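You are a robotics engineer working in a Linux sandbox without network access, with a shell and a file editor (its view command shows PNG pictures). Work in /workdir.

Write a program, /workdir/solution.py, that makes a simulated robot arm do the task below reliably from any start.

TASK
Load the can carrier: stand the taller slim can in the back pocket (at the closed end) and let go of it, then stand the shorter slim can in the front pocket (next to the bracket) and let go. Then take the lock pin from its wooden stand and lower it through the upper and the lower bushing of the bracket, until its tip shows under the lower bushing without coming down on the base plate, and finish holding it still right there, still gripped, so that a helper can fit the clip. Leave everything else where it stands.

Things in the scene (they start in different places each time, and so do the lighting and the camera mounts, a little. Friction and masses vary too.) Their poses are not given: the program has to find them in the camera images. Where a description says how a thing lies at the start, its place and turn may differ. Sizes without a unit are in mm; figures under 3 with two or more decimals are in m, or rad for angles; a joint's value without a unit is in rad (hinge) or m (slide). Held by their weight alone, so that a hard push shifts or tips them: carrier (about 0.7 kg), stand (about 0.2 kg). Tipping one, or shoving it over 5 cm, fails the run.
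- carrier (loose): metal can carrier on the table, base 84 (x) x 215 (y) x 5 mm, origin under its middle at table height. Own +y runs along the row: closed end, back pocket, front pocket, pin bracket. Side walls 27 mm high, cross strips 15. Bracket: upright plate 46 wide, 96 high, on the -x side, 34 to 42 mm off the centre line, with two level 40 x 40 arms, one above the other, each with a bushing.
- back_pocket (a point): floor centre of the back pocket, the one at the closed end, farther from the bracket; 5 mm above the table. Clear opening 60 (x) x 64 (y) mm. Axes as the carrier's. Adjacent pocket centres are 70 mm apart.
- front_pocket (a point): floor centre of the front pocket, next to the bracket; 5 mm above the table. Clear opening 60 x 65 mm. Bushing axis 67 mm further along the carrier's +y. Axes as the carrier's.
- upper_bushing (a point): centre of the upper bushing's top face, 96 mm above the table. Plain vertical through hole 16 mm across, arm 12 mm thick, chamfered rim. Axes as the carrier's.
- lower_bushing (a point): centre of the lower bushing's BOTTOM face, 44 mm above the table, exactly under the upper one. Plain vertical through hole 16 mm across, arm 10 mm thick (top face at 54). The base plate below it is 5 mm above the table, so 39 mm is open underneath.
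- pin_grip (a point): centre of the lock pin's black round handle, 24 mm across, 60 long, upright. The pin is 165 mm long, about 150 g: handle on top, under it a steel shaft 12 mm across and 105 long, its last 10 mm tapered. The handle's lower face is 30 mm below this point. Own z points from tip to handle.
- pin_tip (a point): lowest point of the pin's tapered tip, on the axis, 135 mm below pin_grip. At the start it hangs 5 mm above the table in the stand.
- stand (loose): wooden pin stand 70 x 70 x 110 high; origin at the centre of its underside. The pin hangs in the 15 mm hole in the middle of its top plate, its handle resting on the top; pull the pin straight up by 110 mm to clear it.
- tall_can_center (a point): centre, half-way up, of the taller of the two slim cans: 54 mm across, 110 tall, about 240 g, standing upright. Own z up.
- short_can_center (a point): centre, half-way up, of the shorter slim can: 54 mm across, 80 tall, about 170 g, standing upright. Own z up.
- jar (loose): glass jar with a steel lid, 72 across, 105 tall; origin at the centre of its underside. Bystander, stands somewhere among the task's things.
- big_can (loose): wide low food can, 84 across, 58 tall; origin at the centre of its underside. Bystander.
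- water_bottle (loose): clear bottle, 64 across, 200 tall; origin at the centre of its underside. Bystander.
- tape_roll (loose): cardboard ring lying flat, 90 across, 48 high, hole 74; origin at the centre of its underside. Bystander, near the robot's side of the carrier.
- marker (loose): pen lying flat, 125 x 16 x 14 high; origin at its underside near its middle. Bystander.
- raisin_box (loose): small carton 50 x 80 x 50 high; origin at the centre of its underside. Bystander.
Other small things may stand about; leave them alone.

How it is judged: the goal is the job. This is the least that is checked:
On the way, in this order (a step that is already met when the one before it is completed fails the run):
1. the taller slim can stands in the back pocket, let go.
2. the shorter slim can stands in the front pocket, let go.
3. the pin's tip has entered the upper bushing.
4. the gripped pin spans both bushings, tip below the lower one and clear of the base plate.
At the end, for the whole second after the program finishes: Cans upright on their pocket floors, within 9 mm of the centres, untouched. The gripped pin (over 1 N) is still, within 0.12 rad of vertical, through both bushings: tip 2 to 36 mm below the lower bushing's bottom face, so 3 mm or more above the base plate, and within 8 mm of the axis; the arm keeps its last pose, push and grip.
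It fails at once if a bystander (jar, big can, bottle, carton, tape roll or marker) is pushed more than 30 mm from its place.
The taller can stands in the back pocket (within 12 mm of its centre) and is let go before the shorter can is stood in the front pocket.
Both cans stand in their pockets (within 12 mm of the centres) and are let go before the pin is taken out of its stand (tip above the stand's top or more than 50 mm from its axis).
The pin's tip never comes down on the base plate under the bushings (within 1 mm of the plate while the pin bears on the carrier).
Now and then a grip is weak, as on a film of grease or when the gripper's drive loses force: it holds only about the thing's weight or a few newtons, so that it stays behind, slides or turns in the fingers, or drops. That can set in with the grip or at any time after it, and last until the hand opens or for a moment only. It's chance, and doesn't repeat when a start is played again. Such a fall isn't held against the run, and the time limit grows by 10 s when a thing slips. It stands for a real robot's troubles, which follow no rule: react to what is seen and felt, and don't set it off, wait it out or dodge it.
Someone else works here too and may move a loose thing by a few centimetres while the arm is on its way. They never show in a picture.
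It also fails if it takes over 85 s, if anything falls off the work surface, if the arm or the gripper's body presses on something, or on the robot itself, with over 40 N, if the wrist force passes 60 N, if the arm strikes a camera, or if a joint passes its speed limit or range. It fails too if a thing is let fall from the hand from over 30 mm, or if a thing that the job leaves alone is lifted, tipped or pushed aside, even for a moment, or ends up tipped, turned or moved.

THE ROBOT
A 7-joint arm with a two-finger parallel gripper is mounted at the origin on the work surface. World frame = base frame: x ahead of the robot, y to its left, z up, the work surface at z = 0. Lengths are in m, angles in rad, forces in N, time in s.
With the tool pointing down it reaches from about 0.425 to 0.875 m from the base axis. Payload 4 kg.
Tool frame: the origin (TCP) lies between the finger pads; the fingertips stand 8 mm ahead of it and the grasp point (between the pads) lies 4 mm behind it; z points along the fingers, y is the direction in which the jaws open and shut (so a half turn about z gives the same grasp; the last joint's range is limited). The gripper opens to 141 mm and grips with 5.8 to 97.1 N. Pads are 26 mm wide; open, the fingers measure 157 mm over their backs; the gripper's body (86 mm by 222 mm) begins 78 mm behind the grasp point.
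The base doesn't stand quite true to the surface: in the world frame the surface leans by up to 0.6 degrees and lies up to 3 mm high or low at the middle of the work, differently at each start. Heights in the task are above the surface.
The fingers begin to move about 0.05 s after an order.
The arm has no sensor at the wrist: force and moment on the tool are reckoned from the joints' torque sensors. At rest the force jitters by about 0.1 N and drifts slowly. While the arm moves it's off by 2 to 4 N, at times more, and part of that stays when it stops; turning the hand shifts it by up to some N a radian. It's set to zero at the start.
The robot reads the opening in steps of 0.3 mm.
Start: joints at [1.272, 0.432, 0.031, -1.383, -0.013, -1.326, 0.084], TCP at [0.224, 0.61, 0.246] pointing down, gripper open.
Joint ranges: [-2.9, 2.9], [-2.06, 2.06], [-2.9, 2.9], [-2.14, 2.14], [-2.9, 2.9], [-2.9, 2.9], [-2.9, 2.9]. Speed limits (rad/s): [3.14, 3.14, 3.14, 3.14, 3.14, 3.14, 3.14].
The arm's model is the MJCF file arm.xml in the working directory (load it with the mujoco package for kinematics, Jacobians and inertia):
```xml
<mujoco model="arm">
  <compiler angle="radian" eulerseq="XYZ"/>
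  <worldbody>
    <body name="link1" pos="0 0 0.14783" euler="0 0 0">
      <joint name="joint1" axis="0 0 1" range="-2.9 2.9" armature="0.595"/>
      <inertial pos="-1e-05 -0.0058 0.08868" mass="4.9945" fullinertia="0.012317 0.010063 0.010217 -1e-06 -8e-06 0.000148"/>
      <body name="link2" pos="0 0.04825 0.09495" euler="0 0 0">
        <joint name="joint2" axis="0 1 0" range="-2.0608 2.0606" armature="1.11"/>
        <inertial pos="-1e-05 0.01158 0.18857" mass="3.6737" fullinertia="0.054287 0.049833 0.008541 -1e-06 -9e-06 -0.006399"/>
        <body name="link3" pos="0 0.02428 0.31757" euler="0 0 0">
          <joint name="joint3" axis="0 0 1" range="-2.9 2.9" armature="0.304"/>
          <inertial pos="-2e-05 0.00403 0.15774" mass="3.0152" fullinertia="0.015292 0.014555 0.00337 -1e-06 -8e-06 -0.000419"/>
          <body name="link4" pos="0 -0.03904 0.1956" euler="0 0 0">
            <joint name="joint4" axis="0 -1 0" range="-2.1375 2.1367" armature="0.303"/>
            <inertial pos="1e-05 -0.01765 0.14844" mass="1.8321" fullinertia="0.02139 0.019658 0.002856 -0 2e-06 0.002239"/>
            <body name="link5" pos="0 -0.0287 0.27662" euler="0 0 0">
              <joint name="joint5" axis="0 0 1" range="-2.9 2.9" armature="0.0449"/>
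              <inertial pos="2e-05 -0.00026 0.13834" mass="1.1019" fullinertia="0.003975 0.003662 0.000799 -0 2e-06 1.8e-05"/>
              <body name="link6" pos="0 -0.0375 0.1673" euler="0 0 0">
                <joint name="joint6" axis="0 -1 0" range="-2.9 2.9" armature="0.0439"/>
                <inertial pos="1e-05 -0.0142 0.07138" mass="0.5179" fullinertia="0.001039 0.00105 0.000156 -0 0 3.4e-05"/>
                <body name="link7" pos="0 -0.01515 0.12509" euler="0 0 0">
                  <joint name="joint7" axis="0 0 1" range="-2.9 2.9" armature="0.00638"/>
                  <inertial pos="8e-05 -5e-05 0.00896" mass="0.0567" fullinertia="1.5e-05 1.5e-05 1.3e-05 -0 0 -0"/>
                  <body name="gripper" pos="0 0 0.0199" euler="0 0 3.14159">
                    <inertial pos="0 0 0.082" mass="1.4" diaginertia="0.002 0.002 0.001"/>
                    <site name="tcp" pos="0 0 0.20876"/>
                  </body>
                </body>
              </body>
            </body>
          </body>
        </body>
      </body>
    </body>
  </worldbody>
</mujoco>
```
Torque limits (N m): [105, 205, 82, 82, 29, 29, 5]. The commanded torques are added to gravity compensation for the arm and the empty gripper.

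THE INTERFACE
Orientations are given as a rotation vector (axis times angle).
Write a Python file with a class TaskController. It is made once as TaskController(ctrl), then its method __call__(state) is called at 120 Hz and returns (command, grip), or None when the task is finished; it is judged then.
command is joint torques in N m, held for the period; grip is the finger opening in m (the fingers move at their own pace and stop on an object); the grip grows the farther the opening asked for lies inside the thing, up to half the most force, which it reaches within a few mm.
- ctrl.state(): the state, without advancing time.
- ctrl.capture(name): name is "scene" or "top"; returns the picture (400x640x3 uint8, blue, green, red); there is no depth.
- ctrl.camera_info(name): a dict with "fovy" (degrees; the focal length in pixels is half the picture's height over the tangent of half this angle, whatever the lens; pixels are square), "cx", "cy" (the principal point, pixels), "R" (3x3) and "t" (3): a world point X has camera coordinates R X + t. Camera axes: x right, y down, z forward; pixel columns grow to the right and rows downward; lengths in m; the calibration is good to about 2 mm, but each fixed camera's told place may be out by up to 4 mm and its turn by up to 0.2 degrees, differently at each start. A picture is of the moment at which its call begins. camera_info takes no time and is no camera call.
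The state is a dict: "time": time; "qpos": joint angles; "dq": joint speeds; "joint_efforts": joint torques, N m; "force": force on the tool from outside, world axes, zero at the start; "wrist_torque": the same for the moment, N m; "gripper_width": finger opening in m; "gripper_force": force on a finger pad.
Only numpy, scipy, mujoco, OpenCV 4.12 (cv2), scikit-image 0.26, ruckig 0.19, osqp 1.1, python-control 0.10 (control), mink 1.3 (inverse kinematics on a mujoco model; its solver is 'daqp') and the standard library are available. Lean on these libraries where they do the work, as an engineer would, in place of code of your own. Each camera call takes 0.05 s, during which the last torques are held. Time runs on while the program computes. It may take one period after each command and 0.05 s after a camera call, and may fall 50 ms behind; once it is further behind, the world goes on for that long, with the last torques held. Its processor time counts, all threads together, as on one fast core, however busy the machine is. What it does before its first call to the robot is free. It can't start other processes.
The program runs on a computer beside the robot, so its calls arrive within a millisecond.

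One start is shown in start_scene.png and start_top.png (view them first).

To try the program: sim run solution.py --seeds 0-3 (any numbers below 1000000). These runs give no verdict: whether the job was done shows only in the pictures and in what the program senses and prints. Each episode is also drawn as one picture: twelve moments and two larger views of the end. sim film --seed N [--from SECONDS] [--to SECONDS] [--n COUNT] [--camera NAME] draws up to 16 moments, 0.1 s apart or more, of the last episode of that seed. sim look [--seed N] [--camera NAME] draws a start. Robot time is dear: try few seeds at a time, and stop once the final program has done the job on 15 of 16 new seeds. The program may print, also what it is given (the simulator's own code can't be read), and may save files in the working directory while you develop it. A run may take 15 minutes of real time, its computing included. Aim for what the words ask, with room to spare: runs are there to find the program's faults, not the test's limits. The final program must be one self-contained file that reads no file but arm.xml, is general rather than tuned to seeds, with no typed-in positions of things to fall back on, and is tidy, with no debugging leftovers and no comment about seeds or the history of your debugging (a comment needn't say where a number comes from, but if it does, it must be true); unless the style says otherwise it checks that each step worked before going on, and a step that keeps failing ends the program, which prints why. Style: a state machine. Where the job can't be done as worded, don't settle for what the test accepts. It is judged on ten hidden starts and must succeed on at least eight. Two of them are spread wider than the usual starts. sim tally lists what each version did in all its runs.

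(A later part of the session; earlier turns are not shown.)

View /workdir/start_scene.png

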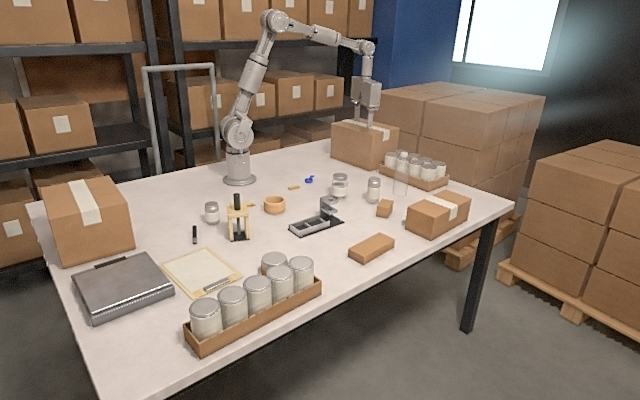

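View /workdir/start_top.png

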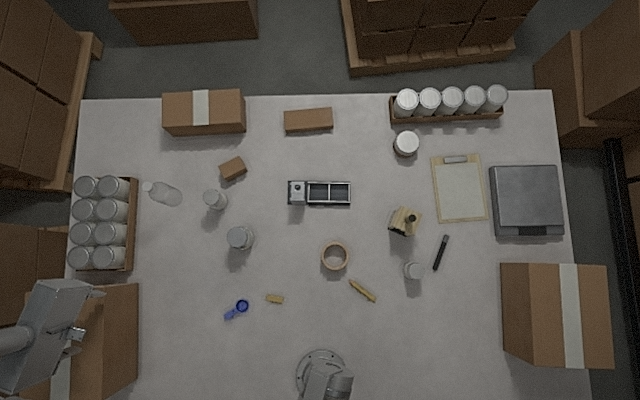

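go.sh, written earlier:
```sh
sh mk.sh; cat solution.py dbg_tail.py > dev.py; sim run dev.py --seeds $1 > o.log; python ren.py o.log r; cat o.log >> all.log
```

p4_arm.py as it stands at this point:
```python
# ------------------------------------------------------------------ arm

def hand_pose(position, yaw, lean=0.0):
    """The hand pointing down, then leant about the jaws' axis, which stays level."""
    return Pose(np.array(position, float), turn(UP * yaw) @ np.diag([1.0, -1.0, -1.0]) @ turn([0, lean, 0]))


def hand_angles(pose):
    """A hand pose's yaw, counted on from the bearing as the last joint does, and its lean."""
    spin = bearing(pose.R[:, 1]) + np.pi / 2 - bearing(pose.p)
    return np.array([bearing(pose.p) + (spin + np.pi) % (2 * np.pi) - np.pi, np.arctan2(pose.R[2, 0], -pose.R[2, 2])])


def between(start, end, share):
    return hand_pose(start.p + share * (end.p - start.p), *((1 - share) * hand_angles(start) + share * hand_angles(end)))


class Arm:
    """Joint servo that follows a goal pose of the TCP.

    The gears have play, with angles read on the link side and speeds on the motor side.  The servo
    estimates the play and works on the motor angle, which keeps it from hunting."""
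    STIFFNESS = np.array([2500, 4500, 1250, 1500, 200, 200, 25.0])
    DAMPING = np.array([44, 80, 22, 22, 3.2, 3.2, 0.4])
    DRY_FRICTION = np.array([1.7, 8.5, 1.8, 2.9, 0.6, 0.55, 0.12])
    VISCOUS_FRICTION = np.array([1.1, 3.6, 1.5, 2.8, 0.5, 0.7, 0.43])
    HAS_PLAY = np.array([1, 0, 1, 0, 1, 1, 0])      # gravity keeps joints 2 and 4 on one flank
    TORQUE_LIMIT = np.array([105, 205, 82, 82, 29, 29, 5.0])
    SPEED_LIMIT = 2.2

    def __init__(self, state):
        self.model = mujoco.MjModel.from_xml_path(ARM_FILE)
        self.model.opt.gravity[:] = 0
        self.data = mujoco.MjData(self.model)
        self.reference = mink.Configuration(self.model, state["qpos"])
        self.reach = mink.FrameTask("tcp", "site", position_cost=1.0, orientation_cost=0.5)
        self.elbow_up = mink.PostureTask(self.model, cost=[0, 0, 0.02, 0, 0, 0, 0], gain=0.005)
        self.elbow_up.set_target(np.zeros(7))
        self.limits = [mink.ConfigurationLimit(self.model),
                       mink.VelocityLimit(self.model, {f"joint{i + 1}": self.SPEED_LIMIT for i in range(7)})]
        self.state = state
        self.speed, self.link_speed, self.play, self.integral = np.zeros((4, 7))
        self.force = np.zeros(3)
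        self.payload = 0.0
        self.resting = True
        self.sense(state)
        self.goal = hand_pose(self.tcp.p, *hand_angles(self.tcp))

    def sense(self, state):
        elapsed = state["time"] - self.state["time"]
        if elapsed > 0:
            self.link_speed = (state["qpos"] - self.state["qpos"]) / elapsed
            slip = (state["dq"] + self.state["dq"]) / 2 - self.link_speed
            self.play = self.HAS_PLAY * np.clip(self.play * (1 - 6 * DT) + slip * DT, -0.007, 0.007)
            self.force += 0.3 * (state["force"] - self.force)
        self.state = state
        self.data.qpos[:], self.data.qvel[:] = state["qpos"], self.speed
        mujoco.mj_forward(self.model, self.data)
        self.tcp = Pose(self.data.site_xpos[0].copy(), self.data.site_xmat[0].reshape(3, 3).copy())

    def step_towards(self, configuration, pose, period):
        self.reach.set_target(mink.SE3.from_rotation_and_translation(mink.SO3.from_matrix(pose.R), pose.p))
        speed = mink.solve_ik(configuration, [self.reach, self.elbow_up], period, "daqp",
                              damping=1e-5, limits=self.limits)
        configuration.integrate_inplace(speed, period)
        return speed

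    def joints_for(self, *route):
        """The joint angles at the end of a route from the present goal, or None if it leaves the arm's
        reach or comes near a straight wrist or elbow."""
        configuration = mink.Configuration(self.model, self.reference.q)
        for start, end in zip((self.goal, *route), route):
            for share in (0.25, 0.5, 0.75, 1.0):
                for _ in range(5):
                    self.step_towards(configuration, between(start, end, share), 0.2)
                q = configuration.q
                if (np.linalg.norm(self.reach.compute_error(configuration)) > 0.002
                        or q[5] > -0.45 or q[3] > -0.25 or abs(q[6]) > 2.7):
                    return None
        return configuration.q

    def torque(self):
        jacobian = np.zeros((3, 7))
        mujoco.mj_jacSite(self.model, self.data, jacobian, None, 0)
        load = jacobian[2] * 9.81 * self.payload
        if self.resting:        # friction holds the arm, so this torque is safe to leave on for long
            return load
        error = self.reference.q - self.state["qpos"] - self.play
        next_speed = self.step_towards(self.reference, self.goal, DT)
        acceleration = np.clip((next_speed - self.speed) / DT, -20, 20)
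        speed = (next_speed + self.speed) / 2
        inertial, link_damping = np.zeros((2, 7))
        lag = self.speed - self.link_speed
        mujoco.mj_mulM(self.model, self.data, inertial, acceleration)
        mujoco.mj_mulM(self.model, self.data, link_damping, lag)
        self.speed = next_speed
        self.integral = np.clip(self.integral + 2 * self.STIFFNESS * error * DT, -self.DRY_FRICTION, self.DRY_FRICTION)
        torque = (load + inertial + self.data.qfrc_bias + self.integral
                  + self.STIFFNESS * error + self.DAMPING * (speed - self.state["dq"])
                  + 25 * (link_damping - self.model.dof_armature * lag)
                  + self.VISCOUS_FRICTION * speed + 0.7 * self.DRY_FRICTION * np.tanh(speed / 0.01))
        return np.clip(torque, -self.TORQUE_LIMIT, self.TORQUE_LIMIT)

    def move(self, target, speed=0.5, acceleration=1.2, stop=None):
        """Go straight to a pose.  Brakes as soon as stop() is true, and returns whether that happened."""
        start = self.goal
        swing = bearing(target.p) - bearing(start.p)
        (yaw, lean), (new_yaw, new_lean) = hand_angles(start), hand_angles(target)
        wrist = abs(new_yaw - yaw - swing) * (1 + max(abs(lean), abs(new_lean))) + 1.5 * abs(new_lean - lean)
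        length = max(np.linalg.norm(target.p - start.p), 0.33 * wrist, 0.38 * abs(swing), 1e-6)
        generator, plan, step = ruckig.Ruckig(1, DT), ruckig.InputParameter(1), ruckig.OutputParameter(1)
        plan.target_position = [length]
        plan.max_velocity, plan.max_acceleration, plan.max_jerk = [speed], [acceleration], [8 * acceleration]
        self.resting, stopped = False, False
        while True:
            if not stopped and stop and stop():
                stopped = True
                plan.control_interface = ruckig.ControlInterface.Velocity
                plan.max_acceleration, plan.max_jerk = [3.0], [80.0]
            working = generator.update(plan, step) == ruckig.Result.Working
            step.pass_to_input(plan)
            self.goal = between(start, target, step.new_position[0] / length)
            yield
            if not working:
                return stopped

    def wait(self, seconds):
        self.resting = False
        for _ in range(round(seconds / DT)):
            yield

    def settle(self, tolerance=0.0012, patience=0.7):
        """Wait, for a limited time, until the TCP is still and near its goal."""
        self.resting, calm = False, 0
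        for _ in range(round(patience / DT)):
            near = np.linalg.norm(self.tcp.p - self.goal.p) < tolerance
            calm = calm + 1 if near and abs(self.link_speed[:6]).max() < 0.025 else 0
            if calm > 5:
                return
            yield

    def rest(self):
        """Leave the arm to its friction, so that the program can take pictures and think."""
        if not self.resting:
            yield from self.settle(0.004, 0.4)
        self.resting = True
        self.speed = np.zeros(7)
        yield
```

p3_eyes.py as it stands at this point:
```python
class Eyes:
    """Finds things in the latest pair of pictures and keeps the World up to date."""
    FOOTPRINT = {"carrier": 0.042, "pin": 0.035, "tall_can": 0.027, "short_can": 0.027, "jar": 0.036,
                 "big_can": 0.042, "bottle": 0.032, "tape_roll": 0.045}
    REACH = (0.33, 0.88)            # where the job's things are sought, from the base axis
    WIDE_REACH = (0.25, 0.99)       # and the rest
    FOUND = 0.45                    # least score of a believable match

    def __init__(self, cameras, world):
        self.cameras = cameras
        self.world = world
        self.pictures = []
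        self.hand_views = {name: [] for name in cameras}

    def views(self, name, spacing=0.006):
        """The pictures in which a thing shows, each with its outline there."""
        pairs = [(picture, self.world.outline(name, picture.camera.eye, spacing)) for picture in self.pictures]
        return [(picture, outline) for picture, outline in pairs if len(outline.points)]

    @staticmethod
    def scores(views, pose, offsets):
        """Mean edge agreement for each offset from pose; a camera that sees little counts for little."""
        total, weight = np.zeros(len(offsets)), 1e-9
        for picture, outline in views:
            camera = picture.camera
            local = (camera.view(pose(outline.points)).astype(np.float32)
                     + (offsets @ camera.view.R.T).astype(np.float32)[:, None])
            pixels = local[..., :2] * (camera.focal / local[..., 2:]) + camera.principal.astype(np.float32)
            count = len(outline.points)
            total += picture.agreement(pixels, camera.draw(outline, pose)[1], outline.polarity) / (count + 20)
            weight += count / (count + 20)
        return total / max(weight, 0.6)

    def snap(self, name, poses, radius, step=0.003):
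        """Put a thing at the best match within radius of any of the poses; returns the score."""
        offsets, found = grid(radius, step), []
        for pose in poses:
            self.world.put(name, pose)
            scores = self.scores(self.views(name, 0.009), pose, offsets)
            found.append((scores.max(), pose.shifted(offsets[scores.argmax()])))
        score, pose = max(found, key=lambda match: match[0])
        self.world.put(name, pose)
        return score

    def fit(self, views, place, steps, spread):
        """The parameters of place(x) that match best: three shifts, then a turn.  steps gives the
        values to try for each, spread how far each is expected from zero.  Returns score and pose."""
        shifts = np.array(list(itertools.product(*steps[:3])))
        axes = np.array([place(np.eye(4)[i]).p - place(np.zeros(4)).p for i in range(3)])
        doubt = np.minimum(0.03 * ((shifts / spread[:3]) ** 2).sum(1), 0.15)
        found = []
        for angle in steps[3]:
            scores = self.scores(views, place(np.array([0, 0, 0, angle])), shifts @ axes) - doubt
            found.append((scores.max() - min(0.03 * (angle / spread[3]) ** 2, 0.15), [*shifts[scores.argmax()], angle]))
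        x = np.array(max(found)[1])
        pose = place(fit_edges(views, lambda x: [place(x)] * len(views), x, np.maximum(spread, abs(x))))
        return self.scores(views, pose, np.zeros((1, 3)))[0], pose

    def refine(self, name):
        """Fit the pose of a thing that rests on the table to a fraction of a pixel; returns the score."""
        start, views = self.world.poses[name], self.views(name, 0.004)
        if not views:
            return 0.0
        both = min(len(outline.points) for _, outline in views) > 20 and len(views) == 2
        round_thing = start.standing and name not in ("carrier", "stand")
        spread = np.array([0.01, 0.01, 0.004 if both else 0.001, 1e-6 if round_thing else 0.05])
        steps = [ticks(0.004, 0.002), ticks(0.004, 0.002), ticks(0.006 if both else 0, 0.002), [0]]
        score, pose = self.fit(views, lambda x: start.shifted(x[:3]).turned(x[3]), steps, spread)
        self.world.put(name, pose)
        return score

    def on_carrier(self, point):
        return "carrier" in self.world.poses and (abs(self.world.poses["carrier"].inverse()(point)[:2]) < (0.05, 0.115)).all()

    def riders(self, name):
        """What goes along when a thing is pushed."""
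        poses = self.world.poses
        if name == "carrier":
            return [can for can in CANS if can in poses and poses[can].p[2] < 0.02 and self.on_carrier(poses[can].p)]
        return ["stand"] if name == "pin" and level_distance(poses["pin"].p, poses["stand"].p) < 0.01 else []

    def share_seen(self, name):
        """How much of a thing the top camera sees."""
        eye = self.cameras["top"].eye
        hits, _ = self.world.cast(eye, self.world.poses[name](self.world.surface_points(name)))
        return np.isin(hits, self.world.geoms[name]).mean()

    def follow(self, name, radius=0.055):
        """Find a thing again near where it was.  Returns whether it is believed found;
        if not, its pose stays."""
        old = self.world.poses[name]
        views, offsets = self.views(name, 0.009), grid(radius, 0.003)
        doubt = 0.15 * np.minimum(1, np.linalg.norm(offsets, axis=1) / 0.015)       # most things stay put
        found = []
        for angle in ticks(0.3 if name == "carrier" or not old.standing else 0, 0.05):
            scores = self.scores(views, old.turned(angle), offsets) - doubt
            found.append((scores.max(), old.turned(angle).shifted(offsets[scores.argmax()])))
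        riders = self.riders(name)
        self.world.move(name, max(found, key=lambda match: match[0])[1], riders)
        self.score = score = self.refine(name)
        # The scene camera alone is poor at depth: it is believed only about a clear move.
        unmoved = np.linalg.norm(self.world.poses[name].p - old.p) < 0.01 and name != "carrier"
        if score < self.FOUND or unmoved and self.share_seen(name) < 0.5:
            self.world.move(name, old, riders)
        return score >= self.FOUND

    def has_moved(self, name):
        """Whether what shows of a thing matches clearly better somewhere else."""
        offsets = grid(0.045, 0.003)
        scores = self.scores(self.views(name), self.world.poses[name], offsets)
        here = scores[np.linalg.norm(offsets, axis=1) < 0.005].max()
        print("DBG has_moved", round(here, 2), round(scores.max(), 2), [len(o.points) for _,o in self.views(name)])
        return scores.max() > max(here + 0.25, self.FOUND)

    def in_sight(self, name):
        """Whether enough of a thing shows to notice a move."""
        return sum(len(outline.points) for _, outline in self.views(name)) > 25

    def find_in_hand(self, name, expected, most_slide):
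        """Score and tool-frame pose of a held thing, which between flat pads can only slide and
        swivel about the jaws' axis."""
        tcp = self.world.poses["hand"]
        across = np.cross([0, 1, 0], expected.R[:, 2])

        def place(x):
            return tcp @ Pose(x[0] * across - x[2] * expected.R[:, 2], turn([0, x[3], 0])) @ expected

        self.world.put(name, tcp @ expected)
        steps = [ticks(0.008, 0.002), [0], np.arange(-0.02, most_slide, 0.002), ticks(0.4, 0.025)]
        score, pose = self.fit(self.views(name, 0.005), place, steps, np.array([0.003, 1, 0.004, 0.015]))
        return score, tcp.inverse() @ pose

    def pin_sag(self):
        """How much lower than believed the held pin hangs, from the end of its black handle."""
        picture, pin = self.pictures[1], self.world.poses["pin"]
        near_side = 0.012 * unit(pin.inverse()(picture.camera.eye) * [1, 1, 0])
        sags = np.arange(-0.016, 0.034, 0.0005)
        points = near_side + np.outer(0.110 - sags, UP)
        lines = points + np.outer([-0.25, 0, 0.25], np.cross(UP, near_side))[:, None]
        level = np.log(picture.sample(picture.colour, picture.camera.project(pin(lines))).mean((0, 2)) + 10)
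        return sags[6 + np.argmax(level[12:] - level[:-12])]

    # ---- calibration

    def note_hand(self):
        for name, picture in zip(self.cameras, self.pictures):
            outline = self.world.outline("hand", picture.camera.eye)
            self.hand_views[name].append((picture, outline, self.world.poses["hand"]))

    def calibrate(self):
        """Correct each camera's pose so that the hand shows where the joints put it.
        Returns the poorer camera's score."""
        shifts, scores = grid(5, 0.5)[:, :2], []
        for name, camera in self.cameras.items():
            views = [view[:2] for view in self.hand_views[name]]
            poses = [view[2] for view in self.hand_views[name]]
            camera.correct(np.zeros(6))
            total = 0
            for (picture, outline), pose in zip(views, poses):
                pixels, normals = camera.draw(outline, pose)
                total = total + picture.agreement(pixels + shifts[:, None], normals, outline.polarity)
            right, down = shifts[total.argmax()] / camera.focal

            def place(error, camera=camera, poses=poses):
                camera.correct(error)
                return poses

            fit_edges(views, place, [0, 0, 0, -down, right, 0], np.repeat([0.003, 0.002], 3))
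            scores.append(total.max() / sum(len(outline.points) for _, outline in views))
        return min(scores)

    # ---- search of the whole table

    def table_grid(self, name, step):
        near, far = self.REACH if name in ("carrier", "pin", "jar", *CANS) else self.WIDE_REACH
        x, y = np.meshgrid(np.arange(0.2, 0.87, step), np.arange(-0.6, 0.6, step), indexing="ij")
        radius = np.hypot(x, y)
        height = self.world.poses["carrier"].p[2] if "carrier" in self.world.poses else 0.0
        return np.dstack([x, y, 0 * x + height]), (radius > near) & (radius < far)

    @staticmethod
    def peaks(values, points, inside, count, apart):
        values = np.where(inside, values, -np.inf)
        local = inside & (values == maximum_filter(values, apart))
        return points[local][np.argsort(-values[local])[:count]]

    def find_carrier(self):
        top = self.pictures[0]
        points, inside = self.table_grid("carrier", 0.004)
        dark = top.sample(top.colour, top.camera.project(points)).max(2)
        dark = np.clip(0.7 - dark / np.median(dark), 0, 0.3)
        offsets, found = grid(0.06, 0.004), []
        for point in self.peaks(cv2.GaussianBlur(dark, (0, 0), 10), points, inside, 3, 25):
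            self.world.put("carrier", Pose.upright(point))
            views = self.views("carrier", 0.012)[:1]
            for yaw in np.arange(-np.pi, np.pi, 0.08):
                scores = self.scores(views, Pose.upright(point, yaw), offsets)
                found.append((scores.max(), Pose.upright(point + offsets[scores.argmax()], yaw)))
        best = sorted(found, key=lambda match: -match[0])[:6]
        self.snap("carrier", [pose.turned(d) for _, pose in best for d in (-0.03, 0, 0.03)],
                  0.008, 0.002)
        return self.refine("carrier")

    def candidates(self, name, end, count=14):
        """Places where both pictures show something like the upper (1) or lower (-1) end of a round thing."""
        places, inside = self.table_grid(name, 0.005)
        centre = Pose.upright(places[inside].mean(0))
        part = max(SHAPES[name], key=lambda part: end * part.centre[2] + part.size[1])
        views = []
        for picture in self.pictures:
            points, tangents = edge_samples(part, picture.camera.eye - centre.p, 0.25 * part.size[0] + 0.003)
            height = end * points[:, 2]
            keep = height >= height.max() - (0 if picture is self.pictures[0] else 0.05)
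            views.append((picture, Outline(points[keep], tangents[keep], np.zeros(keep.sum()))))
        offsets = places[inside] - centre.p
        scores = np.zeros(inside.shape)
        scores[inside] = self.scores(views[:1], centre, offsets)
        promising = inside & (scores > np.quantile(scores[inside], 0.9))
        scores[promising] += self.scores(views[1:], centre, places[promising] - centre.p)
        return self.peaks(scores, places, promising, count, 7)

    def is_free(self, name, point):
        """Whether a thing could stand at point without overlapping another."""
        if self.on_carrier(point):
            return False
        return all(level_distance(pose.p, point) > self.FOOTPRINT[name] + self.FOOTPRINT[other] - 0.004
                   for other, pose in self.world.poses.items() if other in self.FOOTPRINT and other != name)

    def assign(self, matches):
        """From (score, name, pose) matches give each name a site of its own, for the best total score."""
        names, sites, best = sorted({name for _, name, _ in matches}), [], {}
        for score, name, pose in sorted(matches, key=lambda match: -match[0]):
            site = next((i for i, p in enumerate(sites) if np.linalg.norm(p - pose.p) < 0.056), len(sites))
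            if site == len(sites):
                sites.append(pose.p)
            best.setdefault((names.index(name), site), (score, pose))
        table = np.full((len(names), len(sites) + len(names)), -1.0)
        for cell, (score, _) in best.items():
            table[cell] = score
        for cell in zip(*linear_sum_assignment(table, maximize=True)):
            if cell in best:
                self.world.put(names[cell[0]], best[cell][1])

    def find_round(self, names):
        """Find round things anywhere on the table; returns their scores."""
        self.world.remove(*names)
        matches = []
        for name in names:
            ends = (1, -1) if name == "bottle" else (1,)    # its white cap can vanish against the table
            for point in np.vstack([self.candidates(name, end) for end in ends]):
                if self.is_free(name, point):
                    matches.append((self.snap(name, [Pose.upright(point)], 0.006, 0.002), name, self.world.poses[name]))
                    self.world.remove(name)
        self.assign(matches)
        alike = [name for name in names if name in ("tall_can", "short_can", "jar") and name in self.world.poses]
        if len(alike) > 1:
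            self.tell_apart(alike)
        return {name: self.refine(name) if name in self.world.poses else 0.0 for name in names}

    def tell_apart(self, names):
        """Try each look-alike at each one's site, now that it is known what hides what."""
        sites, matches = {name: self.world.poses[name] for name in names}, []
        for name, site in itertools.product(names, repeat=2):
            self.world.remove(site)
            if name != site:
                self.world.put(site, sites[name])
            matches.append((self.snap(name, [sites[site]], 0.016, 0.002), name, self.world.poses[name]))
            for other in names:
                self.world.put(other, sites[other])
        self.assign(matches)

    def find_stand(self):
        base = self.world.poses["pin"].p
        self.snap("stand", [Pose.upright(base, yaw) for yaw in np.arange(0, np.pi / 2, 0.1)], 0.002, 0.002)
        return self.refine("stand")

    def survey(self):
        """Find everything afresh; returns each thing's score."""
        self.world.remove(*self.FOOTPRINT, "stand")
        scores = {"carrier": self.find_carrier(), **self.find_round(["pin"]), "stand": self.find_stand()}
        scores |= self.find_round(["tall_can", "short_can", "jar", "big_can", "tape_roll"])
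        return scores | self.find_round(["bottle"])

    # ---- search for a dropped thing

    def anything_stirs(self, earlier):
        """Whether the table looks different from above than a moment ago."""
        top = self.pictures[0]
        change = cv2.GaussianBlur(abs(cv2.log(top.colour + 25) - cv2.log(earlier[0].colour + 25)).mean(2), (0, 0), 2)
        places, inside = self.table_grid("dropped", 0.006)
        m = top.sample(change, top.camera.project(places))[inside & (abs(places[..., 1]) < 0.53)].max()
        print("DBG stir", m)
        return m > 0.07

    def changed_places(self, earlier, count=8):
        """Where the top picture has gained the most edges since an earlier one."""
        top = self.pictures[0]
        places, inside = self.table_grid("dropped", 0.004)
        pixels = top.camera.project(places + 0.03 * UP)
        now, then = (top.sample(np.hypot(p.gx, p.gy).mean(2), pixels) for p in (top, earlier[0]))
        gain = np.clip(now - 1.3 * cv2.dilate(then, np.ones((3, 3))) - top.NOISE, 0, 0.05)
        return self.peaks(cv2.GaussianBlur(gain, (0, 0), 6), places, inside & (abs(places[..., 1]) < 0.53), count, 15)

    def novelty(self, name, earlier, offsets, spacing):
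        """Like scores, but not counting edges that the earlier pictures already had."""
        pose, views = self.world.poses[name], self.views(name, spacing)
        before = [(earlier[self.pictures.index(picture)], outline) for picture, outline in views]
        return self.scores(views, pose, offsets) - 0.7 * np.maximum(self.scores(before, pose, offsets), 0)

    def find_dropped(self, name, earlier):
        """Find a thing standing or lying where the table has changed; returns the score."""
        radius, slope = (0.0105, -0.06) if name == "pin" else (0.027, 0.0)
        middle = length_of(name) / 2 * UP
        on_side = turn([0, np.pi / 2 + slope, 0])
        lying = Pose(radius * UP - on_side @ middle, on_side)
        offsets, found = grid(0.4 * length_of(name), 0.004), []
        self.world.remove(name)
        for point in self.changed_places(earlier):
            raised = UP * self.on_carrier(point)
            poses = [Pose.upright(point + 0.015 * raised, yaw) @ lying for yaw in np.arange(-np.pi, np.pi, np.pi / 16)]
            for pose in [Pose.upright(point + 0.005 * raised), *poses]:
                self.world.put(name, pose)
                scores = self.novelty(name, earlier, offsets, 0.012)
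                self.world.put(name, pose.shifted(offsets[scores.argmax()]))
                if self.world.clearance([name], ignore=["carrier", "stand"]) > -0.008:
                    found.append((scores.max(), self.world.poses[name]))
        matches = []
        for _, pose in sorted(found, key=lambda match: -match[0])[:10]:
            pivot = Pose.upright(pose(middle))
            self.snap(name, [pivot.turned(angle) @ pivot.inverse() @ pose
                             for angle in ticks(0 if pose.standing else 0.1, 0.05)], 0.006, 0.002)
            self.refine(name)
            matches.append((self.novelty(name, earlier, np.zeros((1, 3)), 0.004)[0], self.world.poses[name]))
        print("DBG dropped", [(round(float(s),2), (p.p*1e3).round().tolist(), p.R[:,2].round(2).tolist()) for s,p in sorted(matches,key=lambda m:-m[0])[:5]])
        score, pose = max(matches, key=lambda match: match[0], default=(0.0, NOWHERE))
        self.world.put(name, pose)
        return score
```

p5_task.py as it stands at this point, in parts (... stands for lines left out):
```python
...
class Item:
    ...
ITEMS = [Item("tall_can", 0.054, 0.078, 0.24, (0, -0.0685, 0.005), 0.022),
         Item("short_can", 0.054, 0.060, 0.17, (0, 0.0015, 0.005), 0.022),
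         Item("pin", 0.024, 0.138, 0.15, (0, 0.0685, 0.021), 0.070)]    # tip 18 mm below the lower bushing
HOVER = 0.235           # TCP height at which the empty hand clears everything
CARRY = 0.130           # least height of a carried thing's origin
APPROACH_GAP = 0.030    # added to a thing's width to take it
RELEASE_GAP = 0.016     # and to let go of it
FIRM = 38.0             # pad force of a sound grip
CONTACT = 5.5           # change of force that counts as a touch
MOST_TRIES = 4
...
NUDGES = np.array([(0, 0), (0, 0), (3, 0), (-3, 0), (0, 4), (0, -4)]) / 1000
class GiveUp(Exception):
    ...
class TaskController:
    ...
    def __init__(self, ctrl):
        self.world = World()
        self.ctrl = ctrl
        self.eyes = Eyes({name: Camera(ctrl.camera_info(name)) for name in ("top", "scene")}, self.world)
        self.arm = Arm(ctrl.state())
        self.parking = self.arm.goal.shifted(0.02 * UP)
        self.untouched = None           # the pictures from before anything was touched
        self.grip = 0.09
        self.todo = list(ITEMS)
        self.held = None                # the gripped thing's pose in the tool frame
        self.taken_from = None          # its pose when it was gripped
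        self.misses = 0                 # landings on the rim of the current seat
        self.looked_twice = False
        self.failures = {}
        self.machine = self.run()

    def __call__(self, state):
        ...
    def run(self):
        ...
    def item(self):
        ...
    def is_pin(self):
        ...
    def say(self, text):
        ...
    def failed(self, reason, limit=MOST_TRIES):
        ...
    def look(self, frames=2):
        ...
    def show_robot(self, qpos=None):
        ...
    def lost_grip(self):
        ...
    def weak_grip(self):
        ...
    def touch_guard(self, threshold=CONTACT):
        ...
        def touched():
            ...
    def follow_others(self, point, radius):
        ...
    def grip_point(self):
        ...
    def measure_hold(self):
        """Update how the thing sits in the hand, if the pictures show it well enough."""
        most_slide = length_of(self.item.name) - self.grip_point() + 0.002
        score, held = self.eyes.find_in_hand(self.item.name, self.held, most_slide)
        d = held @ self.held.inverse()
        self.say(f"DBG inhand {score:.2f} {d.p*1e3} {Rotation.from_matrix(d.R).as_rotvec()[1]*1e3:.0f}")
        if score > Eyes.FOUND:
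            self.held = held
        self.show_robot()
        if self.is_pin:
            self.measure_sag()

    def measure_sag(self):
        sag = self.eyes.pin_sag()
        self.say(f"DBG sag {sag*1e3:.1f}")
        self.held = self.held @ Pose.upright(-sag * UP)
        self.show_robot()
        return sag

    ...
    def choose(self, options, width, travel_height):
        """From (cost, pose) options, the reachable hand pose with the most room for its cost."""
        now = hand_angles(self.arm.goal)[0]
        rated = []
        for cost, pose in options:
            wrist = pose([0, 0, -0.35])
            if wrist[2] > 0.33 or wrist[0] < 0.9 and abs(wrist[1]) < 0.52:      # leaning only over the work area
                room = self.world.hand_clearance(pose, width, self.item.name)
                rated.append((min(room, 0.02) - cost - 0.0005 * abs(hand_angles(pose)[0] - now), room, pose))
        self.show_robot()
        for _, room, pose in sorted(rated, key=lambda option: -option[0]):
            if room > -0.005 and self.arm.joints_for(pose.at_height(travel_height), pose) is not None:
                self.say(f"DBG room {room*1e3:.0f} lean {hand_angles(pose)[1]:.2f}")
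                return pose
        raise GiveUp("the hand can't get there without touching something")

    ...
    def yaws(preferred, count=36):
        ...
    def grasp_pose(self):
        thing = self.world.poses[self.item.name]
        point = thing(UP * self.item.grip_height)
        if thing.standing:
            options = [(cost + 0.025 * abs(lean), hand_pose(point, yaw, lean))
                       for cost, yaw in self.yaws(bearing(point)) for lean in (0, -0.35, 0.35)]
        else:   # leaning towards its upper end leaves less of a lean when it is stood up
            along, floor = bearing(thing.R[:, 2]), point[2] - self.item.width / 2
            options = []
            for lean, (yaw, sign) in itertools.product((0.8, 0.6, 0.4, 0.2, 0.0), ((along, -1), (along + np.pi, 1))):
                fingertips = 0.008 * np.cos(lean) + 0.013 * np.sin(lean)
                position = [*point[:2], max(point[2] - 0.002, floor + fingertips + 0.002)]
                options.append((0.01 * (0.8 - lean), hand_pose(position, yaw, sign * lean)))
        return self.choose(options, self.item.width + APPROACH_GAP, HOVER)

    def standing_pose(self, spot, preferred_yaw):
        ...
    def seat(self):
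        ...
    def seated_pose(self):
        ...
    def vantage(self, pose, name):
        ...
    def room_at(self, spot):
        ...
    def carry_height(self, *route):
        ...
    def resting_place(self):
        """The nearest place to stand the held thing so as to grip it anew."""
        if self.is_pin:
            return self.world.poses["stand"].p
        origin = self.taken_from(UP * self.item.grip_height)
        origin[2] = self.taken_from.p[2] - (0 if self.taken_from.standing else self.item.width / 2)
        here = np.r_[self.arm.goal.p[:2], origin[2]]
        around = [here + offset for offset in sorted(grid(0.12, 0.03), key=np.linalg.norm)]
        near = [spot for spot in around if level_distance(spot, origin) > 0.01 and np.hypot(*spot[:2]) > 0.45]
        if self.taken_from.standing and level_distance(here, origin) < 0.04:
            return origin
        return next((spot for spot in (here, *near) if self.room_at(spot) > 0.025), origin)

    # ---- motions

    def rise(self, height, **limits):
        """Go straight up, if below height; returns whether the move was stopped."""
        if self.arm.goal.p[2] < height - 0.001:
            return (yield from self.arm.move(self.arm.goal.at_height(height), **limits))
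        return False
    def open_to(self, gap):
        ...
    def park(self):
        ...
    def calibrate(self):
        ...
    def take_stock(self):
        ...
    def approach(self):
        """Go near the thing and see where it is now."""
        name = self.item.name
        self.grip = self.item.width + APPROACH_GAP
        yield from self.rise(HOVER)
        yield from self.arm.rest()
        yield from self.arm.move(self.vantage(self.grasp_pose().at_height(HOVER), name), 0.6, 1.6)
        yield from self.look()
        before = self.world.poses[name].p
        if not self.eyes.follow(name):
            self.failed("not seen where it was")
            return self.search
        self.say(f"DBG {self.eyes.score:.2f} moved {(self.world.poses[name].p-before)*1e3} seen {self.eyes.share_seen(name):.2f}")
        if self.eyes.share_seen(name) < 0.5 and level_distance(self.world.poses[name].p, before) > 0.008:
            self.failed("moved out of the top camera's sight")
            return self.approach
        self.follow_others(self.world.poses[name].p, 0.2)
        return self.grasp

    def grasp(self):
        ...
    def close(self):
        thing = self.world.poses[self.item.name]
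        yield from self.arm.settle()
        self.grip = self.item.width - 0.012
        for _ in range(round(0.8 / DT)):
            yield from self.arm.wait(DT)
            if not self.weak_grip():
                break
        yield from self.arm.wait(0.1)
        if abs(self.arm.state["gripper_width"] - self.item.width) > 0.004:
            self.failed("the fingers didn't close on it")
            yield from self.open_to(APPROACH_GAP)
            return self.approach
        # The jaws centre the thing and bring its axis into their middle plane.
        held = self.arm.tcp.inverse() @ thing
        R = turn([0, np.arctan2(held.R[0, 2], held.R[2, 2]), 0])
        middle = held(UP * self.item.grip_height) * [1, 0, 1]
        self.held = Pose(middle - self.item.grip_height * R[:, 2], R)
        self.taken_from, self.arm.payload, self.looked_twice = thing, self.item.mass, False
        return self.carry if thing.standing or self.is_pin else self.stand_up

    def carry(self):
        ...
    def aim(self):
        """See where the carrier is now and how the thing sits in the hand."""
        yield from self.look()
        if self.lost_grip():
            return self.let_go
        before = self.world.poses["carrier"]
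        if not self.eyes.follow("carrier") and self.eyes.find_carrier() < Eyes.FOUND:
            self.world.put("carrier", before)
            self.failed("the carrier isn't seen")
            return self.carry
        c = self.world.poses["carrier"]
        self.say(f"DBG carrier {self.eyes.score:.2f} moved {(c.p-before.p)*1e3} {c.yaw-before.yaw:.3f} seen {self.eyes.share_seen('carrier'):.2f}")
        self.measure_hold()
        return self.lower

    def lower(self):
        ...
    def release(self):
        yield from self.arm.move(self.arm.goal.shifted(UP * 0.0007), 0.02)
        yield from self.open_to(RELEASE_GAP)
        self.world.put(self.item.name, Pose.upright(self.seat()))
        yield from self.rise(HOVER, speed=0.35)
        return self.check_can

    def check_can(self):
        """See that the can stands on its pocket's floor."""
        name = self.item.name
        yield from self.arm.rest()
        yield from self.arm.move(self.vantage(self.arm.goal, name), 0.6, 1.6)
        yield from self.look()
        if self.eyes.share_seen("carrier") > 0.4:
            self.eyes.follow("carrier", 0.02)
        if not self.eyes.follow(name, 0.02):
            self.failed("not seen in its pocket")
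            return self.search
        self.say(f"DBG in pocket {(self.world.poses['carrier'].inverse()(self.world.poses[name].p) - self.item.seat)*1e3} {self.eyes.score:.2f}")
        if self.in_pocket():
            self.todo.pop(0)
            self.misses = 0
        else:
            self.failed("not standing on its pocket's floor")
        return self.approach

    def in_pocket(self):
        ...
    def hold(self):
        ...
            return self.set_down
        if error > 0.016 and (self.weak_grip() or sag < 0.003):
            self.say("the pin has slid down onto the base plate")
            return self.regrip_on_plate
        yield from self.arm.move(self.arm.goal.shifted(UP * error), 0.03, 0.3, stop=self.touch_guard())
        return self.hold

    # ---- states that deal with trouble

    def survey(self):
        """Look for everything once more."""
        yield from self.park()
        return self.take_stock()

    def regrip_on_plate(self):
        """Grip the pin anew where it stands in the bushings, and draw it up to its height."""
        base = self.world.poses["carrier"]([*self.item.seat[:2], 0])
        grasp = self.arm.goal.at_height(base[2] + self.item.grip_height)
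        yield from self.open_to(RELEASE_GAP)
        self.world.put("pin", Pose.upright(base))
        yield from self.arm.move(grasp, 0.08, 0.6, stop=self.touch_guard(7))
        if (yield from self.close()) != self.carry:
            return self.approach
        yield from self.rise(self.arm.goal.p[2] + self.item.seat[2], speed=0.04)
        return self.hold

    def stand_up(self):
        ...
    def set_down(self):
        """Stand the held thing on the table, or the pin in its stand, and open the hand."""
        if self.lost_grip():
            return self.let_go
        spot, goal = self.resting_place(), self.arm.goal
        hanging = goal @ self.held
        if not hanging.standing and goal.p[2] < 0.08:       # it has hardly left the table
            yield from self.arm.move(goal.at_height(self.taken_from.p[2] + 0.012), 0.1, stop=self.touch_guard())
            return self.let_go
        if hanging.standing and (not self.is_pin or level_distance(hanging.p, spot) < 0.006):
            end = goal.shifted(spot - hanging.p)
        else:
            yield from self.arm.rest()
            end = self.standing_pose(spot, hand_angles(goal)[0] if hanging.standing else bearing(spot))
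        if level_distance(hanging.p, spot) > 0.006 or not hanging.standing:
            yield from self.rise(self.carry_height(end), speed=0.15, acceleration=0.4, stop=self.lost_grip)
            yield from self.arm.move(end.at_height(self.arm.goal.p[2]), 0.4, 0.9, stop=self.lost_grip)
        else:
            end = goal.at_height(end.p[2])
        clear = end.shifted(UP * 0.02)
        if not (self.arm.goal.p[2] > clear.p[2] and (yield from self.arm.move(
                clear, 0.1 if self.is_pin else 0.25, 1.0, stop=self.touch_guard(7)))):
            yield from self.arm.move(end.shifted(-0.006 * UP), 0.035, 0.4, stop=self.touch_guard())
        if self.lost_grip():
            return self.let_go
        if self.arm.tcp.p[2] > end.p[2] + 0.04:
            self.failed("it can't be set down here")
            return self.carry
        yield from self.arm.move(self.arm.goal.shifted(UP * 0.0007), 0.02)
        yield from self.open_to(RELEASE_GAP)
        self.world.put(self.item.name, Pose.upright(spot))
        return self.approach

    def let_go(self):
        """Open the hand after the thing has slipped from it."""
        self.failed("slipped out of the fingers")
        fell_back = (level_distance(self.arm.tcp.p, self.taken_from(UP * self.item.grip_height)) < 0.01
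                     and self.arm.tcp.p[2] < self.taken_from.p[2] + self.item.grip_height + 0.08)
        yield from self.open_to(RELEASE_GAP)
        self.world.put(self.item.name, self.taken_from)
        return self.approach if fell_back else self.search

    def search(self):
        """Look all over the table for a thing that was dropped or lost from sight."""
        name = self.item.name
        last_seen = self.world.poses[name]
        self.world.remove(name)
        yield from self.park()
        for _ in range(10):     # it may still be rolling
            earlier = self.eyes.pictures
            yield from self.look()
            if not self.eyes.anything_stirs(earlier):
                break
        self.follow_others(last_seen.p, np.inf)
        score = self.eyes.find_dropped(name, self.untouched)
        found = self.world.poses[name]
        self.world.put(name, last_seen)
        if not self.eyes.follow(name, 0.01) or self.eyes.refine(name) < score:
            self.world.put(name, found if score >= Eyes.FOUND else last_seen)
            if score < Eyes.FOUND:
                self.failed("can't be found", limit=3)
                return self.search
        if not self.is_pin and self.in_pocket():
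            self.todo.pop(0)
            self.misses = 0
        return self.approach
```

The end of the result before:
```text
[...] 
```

```bash
cd /workdir; python - <<'E'
import pickle,numpy as np
np.set_printoptions(precision=2,suppress=True,linewidth=200)
L=np.array(pickle.load(open('data/r19.pkl','rb'))['log']);v=L[:,15:22];i=abs(v).max(1).argmax();print(abs(v).max(0));print(L[i-16:i+16:2][:,[0,1,2,3,*range(15,22)]])
L=np.array(pickle.load(open('data/r06.pkl','rb'))['log']);i=np.linalg.norm(L[:,7:10],axis=1).argmax();print(L[i-12:i+8:2][:,:10])
E
sim film --seed 6 --from 40 --to 42.4 --n 4
```

```text
[1.87 0.74 3.1  0.79 1.81 0.78 1.66]
[[32.42  0.56  0.33  0.23  0.    0.   -0.    0.    0.    0.    1.14]
 [32.44  0.56  0.33  0.23  0.   -0.   -0.    0.   -0.   -0.    0.99]
 [32.46  0.56  0.33  0.23  0.   -0.   -0.    0.    0.   -0.    0.97]
 [32.48  0.56  0.33  0.23  0.   -0.   -0.01 -0.    0.    0.    0.96]
 [32.49  0.56  0.33  0.23  0.    0.   -0.    0.   -0.    0.    0.93]
 [32.51  0.56  0.33  0.23  0.    0.    0.    0.    0.   -0.    0.9 ]
 [32.52  0.56  0.33  0.23  0.41  0.24 -0.07  0.14  0.46  0.    0.73]
 [32.54  0.56  0.33  0.23  1.23  0.42 -2.17  0.62  1.14 -0.28 -0.07]
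 [32.56  0.56  0.33  0.23  1.74  0.47 -3.1   0.65  1.55 -0.24 -0.  ]
 [32.58  0.56  0.33  0.23  1.81  0.58 -2.73  0.35  1.14  0.16 -0.  ]
 [32.59  0.56  0.33  0.23  1.53  0.49 -2.32  0.26  0.87 -0.    0.  ]
 [32.61  0.56  0.32  0.23  1.44  0.44 -2.11  0.34  0.81 -0.03 -0.  ]
 [32.62  0.56  0.32  0.23  1.18  0.42 -2.01  0.37  0.8  -0.3  -0.  ]
 [32.64  0.56  0.32  0.24  0.7   0.35 -1.48  0.29  0.51 -0.13  0.01]
 [32.66  0.56  0.32  0.24  0.76  0.34 -1.    0.21  0.64 -0.09  0.  ]
 [32.67  0.56  0.33  0.24  0.65  0.26 -0.98  0.28  0.63 -0.07  0.  ]]
[[ 41.67   0.6    0.18   0.2    0.6    0.18   0.2    6.56 -14.17 -30.77]
 [ 41.68   0.6    0.18   0.2    0.6    0.18   0.2    6.88 -13.07 -31.26]
 [ 41.7    0.6    0.18   0.2    0.6    0.18   0.2    7.89 -12.84 -31.99]
 [ 41.72   0.61   0.17   0.19   0.6    0.18   0.2    8.18 -12.73 -33.27]
 [ 41.73   0.61   0.17   0.19   0.6    0.18   0.2    8.   -13.14 -33.37]
 [ 41.75   0.61   0.17   0.19   0.6    0.18   0.2    8.31 -13.36 -33.25]
 [ 41.77   0.61   0.17   0.19   0.6    0.18   0.2    8.09 -13.04 -34.05]
 [ 41.78   0.61   0.17   0.19   0.6    0.18   0.2    8.27 -12.53 -33.09]
 [ 41.8    0.61   0.17   0.19   0.6    0.18   0.2    8.52 -12.32 -32.94]
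 [ 41.82   0.61   0.17   0.19   0.6    0.18   0.2    8.74 -12.93 -32.37]]
picture: /workdir/pics/part_3_6.png
```

View /workdir/pics/part_3_6.png

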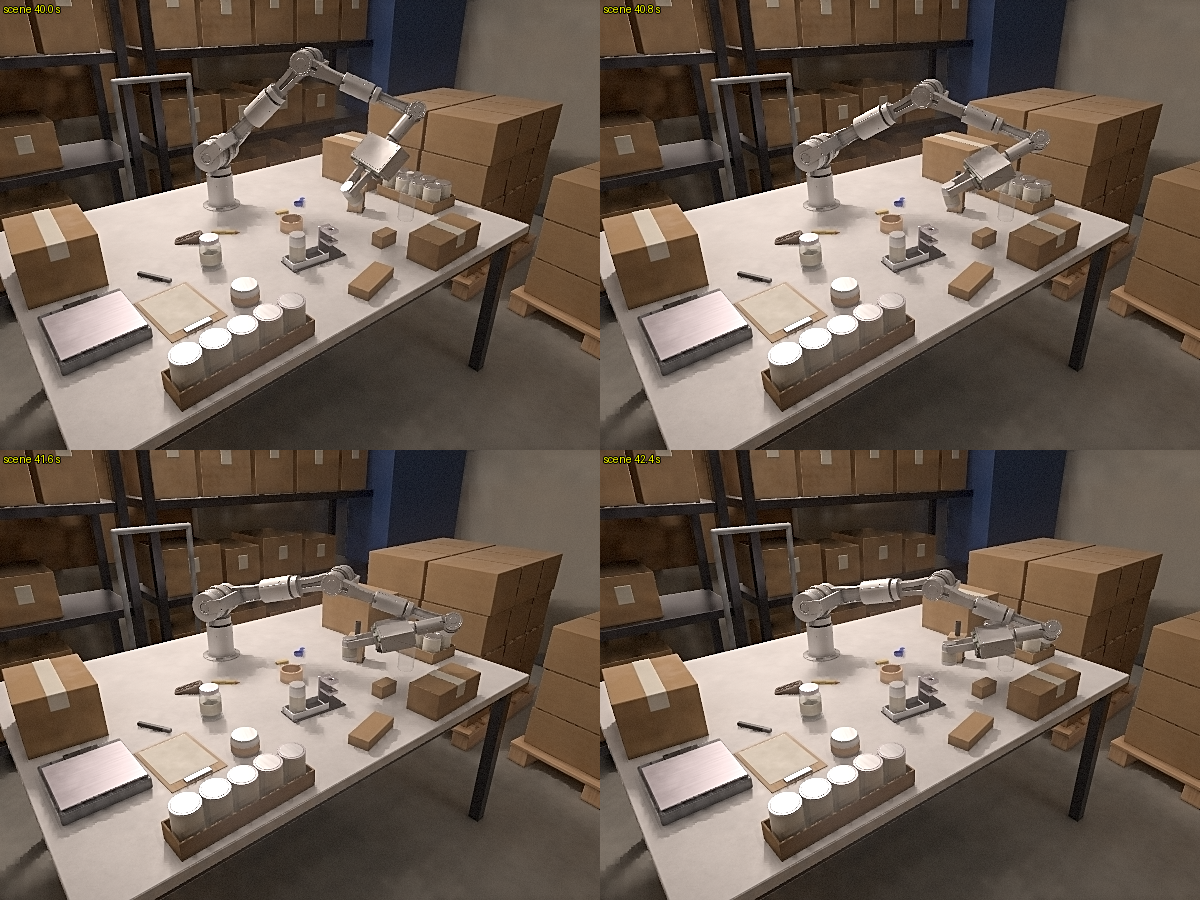

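```bash
cd /workdir; python - <<'E'
import re
def sub(t,a,b):
    assert a in t,a
    return t.replace(a,b)
t=open('p4_arm.py').read()
t=sub(t,"reach or comes near a straight wrist or elbow.","reach, straightens the wrist or the elbow, or folds the hand against the forearm.")
t=sub(t,"share), 0.2)","share), 10.0)")
t=sub(t,"or q[5] > -0.45 or q[3] > -0.25 or abs(q[6]) > 2.7):","or not -2.1 < q[5] < -0.45 or q[3] > -0.25 or abs(q[4]) > 2.4 or abs(q[6]) > 2.6):")
open('p4_arm.py','w').write(t)

t=open('p3_eyes.py').read()
t=sub(t,'''        m = top.sample(change, top.camera.project(places))[inside & (abs(places[..., 1]) < 0.53)].max()
        print("DBG stir", m)
        return m > 0.07
''','''        return top.sample(change, top.camera.project(places))[inside].max() > 0.11
''')
t=sub(t,"inside & (abs(places[..., 1]) < 0.53), count","inside, count")
t=sub(t,"(radius > near) & (radius < far)",'(radius > near) & (radius < far) & ((name != "dropped") | (abs(y) < 0.53))')
t=sub(t,"self.score = score =","score =")
t=sub(t,"def pin_sag(self):","def pin_sag(self, most):")
t=sub(t,"np.arange(-0.016, 0.034, 0.0005)","np.arange(-0.016, most + 0.003, 0.0005)")
t=sub(t,"return sags[6 + np.argmax(level[12:] - level[:-12])]","return sags[6 + np.argmax(level[12:] - 2 * level[:-12])]     # a step up from the darkest level")
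t=re.sub(r'.*DBG.*\n','',t)
open('p3_eyes.py','w').write(t)

t=open('p5_task.py').read()
t=re.sub(r'.*DBG.*\n','',t)
t=sub(t,"        d = held @ self.held.inverse()\n","")
t=sub(t,'''        c = self.world.poses["carrier"]\n''',"")
t=sub(t,'''    def measure_sag(self):
        sag = self.eyes.pin_sag()''','''    def measure_sag(self, most=0.03):
        sag = self.eyes.pin_sag(most)''')
t=sub(t,"if wrist[2] > 0.33 or wrist[0] < 0.9 and abs(wrist[1]) < 0.52:      # leaning only over the work area","if wrist[2] > 0.26 or wrist[0] < 0.76 and abs(wrist[1]) < 0.45:     # low only over the work area")
t=sub(t,"0.0005 * abs(hand_angles","0.001 * abs(hand_angles")
t=sub(t,"0.01 * (0.8 - lean)","0.03 * (0.8 - lean)")
t=sub(t,"hand_angles(goal)[0] if hanging.standing else bearing(spot))","hand_angles(goal)[0])")
t=sub(t,"        self.taken_from = None          # its pose when it was gripped\n","        self.taken_from = None          # its pose when it was gripped\n        self.taken_at = None            # and where the TCP was then\n")
t=sub(t,"        self.taken_from, self.arm.payload, self.looked_twice = thing, self.item.mass, False\n","        self.taken_from, self.taken_at = thing, self.arm.tcp.p\n        self.arm.payload, self.looked_twice = self.item.mass, False\n")
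t=sub(t,"goal.at_height(self.taken_from.p[2] + 0.012)","goal.at_height(self.taken_at[2] + 0.003)")
a=t.index("        fell_back = (");b=t.index("        yield from self.open_to(RELEASE_GAP)",a)
t=t[:a]+"        fell_back = level_distance(self.arm.tcp.p, self.taken_at) < 0.01\n"+t[b:]
a=t.index("        origin = self.taken_from(UP");b=t.index("    # ---- motions")
t=t[:a]+'''        floor = self.taken_from.p[2] - (0 if self.taken_from.standing else self.item.width / 2)
        origin, here = np.r_[self.taken_at[:2], floor], np.r_[self.arm.goal.p[:2], floor]
        if self.taken_from.standing and level_distance(here, origin) < 0.006:
            return here
        around = (here + offset for offset in sorted(grid(0.12, 0.03), key=np.linalg.norm))
        return next((spot for spot in around if np.hypot(*spot[:2]) > 0.44 and self.room_at(spot) > 0.025), origin)

'''+t[b:]
a=t.index("        if self.in_pocket():\n            self.todo");b=t.index("    # ---- states that deal")
t=t[:a]+'''        if not self.tick_off_can():
            self.failed("not standing on its pocket's floor")
        return self.approach

    def tick_off_can(self):
        """Go on to the next item if the can is seen to stand in its pocket."""
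        can = self.world.poses[self.item.name]
        miss = self.world.poses["carrier"].inverse()(can.p) - self.item.seat
        if not can.standing or (abs(miss) > (0.008, 0.009, 0.008)).any():
            return False
        self.say(f"stands {1000 * np.hypot(*miss[:2]):.0f} mm from its pocket's centre")
        self.todo.pop(0)
        self.misses = 0
        return True

    def hold(self):
        """Finish once the gripped pin is seen, twice, to hang at its height."""
        for _ in range(2):
            yield from self.arm.wait(0.25)
            yield from self.look()
            if self.lost_grip():
                return self.let_go
            self.measure_sag(most=self.item.seat[2] + 0.002)
            too_low = self.seat()[2] - self.world.poses["pin"].p[2]
            if abs(too_low) > 0.007:
                break
        else:
            self.say(f"tip {1000 * (0.039 - self.item.seat[2] + too_low):.0f} mm below the lower bushing, "
                     f"gripped with {self.arm.state['gripper_force']:.0f} N")
            yield from self.arm.wait(0.2)
            return None
        self.failed("the pin has slid in the fingers")
        if self.weak_grip() and too_low > 0.016:
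            self.say("its tip may be on the base plate")
            return self.regrip_on_plate
        yield from self.arm.move(self.arm.goal.shifted(UP * too_low), 0.03, 0.3, stop=self.touch_guard())
        return self.set_down if self.weak_grip() else self.hold

'''+t[b:]
t=sub(t,'''        if not self.is_pin and self.in_pocket():
            self.todo.pop(0)
            self.misses = 0
''','''        if not self.is_pin:
            self.tick_off_can()
''')
t=sub(t,'''        if self.eyes.share_seen(name) < 0.5 and level_distance(self.world.poses[name].p, before) > 0.008:''','''        moved = level_distance(self.world.poses[name].p, before)
        if moved > 0.008:
            self.say(f"has moved {1000 * moved:.0f} mm")
        if moved > 0.008 and self.eyes.share_seen(name) < 0.5:''')
open('p5_task.py','w').write(t)
E
cat > sm3.sh <<'E'
grep -vE ': (carry|aim|lower|grasp|release|check_can|approach|calibrate|hold|close)$|TAG|printed|drawn' o.log | sed 's/forces smoothed.*limit)//; s/^ *//; s/tall_can/T/;s/short_can/S/; s/  */ /g; s/ from its pocket.s centre//; s/ of it while the program computed//' | awk '/^seed/{print ""} {printf "%s | ",$0}'; echo
E
sh go.sh 100-115; sh sm3.sh; sim tally | tail -2
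```

```text

seed 100: ran (47.61 s, 3.02 s) | peaks (: {'wrist_N': 13.1, 'joint_speed': 0.6} | 20.5 s T: stands 4 mm | 33.3 s S: stands 2 mm | 45.9 s pin: tip 16 mm below the lower bushing, gripped with 49 N | 46.1 s pin: done, held through both bushings | 
seed 101: ran (56.29 s, 2.96 s) | peaks (: {'wrist_N': 10.0, 'joint_speed': 0.62} | 20.8 s T: stands 1 mm | 35.8 s S: stands 1 mm | 41.0 s pin: the grip is weak | 41.0 s pin: set_down | 54.6 s pin: tip 17 mm below the lower bushing, gripped with 49 N | 54.8 s pin: done, held through both bushings | 
seed 102: ran (56.28 s, 2.88 s) | peaks (: {'wrist_N': 10.91, 'joint_speed': 0.66}; upsets: ['T was moved 26 mm at 2.9 s'] | 8.1 s T: has moved 23 mm | 20.3 s T: stands 1 mm | 33.4 s S: stands 3 mm | 39.2 s pin: the grip is weak | 39.2 s pin: set_down | 54.5 s pin: tip 18 mm below the lower bushing, gripped with 49 N | 54.7 s pin: done, held through both bushings | 
seed 103: ran (47.48 s, 2.71 s) | peaks (: {'wrist_N': 13.77, 'joint_speed': 0.6}; upsets: ['T was moved 18 mm at 1.8 s'] | 8.1 s T: has moved 16 mm | 20.0 s T: stands 4 mm | 33.5 s S: stands 2 mm | 45.7 s pin: tip 17 mm below the lower bushing, gripped with 49 N | 45.9 s pin: done, held through both bushings | 
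seed 104: ran (46.79 s, 3.01 s) | peaks (: {'wrist_N': 11.04, 'joint_speed': 0.59} | 20.7 s T: stands 2 mm | 33.3 s S: stands 2 mm | 45.0 s pin: tip 17 mm below the lower bushing, gripped with 49 N | 45.2 s pin: done, held through both bushings | 
seed 105: ran (50.43 s, 2.8 s) | peaks (: {'wrist_N': 8.43, 'joint_speed': 0.6}; upsets: ['T was moved 29 mm at 8.6 s'] | 9.3 s T: moved while the hand came down | 10.3 s T: has moved 30 mm | 22.5 s T: stands 1 mm | 35.8 s S: stands 2 mm | 48.6 s pin: tip 17 mm below the lower bushing, gripped with 49 N | 48.9 s pin: done, held through both bushings | 
seed 106: ran (48.59 s, 2.84 s) | peaks (: {'wrist_N': 10.5, 'joint_speed': 0.63} | 20.3 s T: stands 2 mm | 34.2 s S: stands 1 mm | 46.9 s pin: tip 15 mm below the lower bushing, gripped with 49 N | 47.1 s pin: done, held through both bushings | 
seed 107: ran (52.53 s, 3.32 s) | peaks (: {'wrist_N': 12.47, 'joint_speed': 0.61} | 11.4 s T: the grip is weak | 11.4 s T: set_down | 25.3 s T: stands 2 mm | 39.1 s S: stands 3 mm | 50.8 s pin: tip 18 mm below the lower bushing, gripped with 49 N | 51.0 s pin: done, held through both bushings | 
seed 108: ran (46.73 s, 2.83 s) | peaks (: {'wrist_N': 13.6, 'joint_speed': 0.64}; upsets: ['T was moved 27 mm at 4.2 s'] | 7.9 s T: has moved 26 mm | 19.7 s T: stands 1 mm | 33.2 s S: stands 1 mm | 45.0 s pin: tip 24 mm below the lower bushing, gripped with 48 N | 45.2 s pin: done, held through both bushings | 
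seed 109: ran (50.46 s, 2.93 s) | peaks (: {'wrist_N': 9.63, 'joint_speed': 0.65} | 20.9 s T: stands 5 mm | 35.4 s S: stands 2 mm | 48.7 s pin: tip 16 mm below the lower bushing, gripped with 49 N | 48.9 s pin: done, held through both bushings | 
seed 110: ran (55.2 s, 2.89 s) | peaks (: {'wrist_N': 13.04, 'joint_speed': 0.61} | 20.2 s T: stands 0 mm | 33.6 s S: stands 0 mm | 39.4 s pin: the grip is weak | 39.4 s pin: set_down | 53.5 s pin: tip 16 mm below the lower bushing, gripped with 49 N | 53.7 s pin: done, held through both bushings | 
seed 111: ran (47.03 s, 2.79 s) | peaks (: {'wrist_N': 12.74, 'joint_speed': 0.63} | 19.6 s T: stands 0 mm | 33.4 s S: stands 0 mm | 45.3 s pin: tip 19 mm below the lower bushing, gripped with 49 N | 45.5 s pin: done, held through both bushings | 
seed 112: ran (46.29 s, 3.02 s) | peaks (: {'wrist_N': 11.47, 'joint_speed': 0.57} | 20.3 s T: stands 1 mm | 32.9 s S: stands 1 mm | 44.5 s pin: tip 17 mm below the lower bushing, gripped with 48 N | 44.7 s pin: done, held through both bushings | 
seed 113: ran (54.83 s, 2.97 s) | peaks (: {'wrist_N': 15.97, 'joint_speed': 0.61} | 11.2 s T: the grip is weak | 11.2 s T: set_down | 25.2 s T: stands 2 mm | 39.7 s S: stands 4 mm | 53.1 s pin: tip 18 mm below the lower bushing, gripped with 48 N | 53.3 s pin: done, held through both bushings | 
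seed 114: ran (49.14 s, 2.77 s) | peaks (: {'wrist_N': 12.01, 'joint_speed': 0.63} | 21.1 s T: stands 5 mm | 34.9 s S: stands 2 mm | 47.4 s pin: tip 17 mm below the lower bushing, gripped with 49 N | 47.6 s pin: done, held through both bushings | 
seed 115: ran (46.86 s, 2.98 s) | peaks (: {'wrist_N': 8.94, 'joint_speed': 0.65} | 20.1 s T: stands 3 mm | 33.4 s S: stands 2 mm | 45.1 s pin: tip 17 mm below the lower bushing, gripped with 49 N | 45.4 s pin: done, held through both bushings | 16 run | 
version 17, dev.py: 16 runs, on seeds 100-115; peak wrist force 16 N, highest fall 0 mm, largest shift of a thing to be left alone 1 mm
The program as it stands hasn't run.
```

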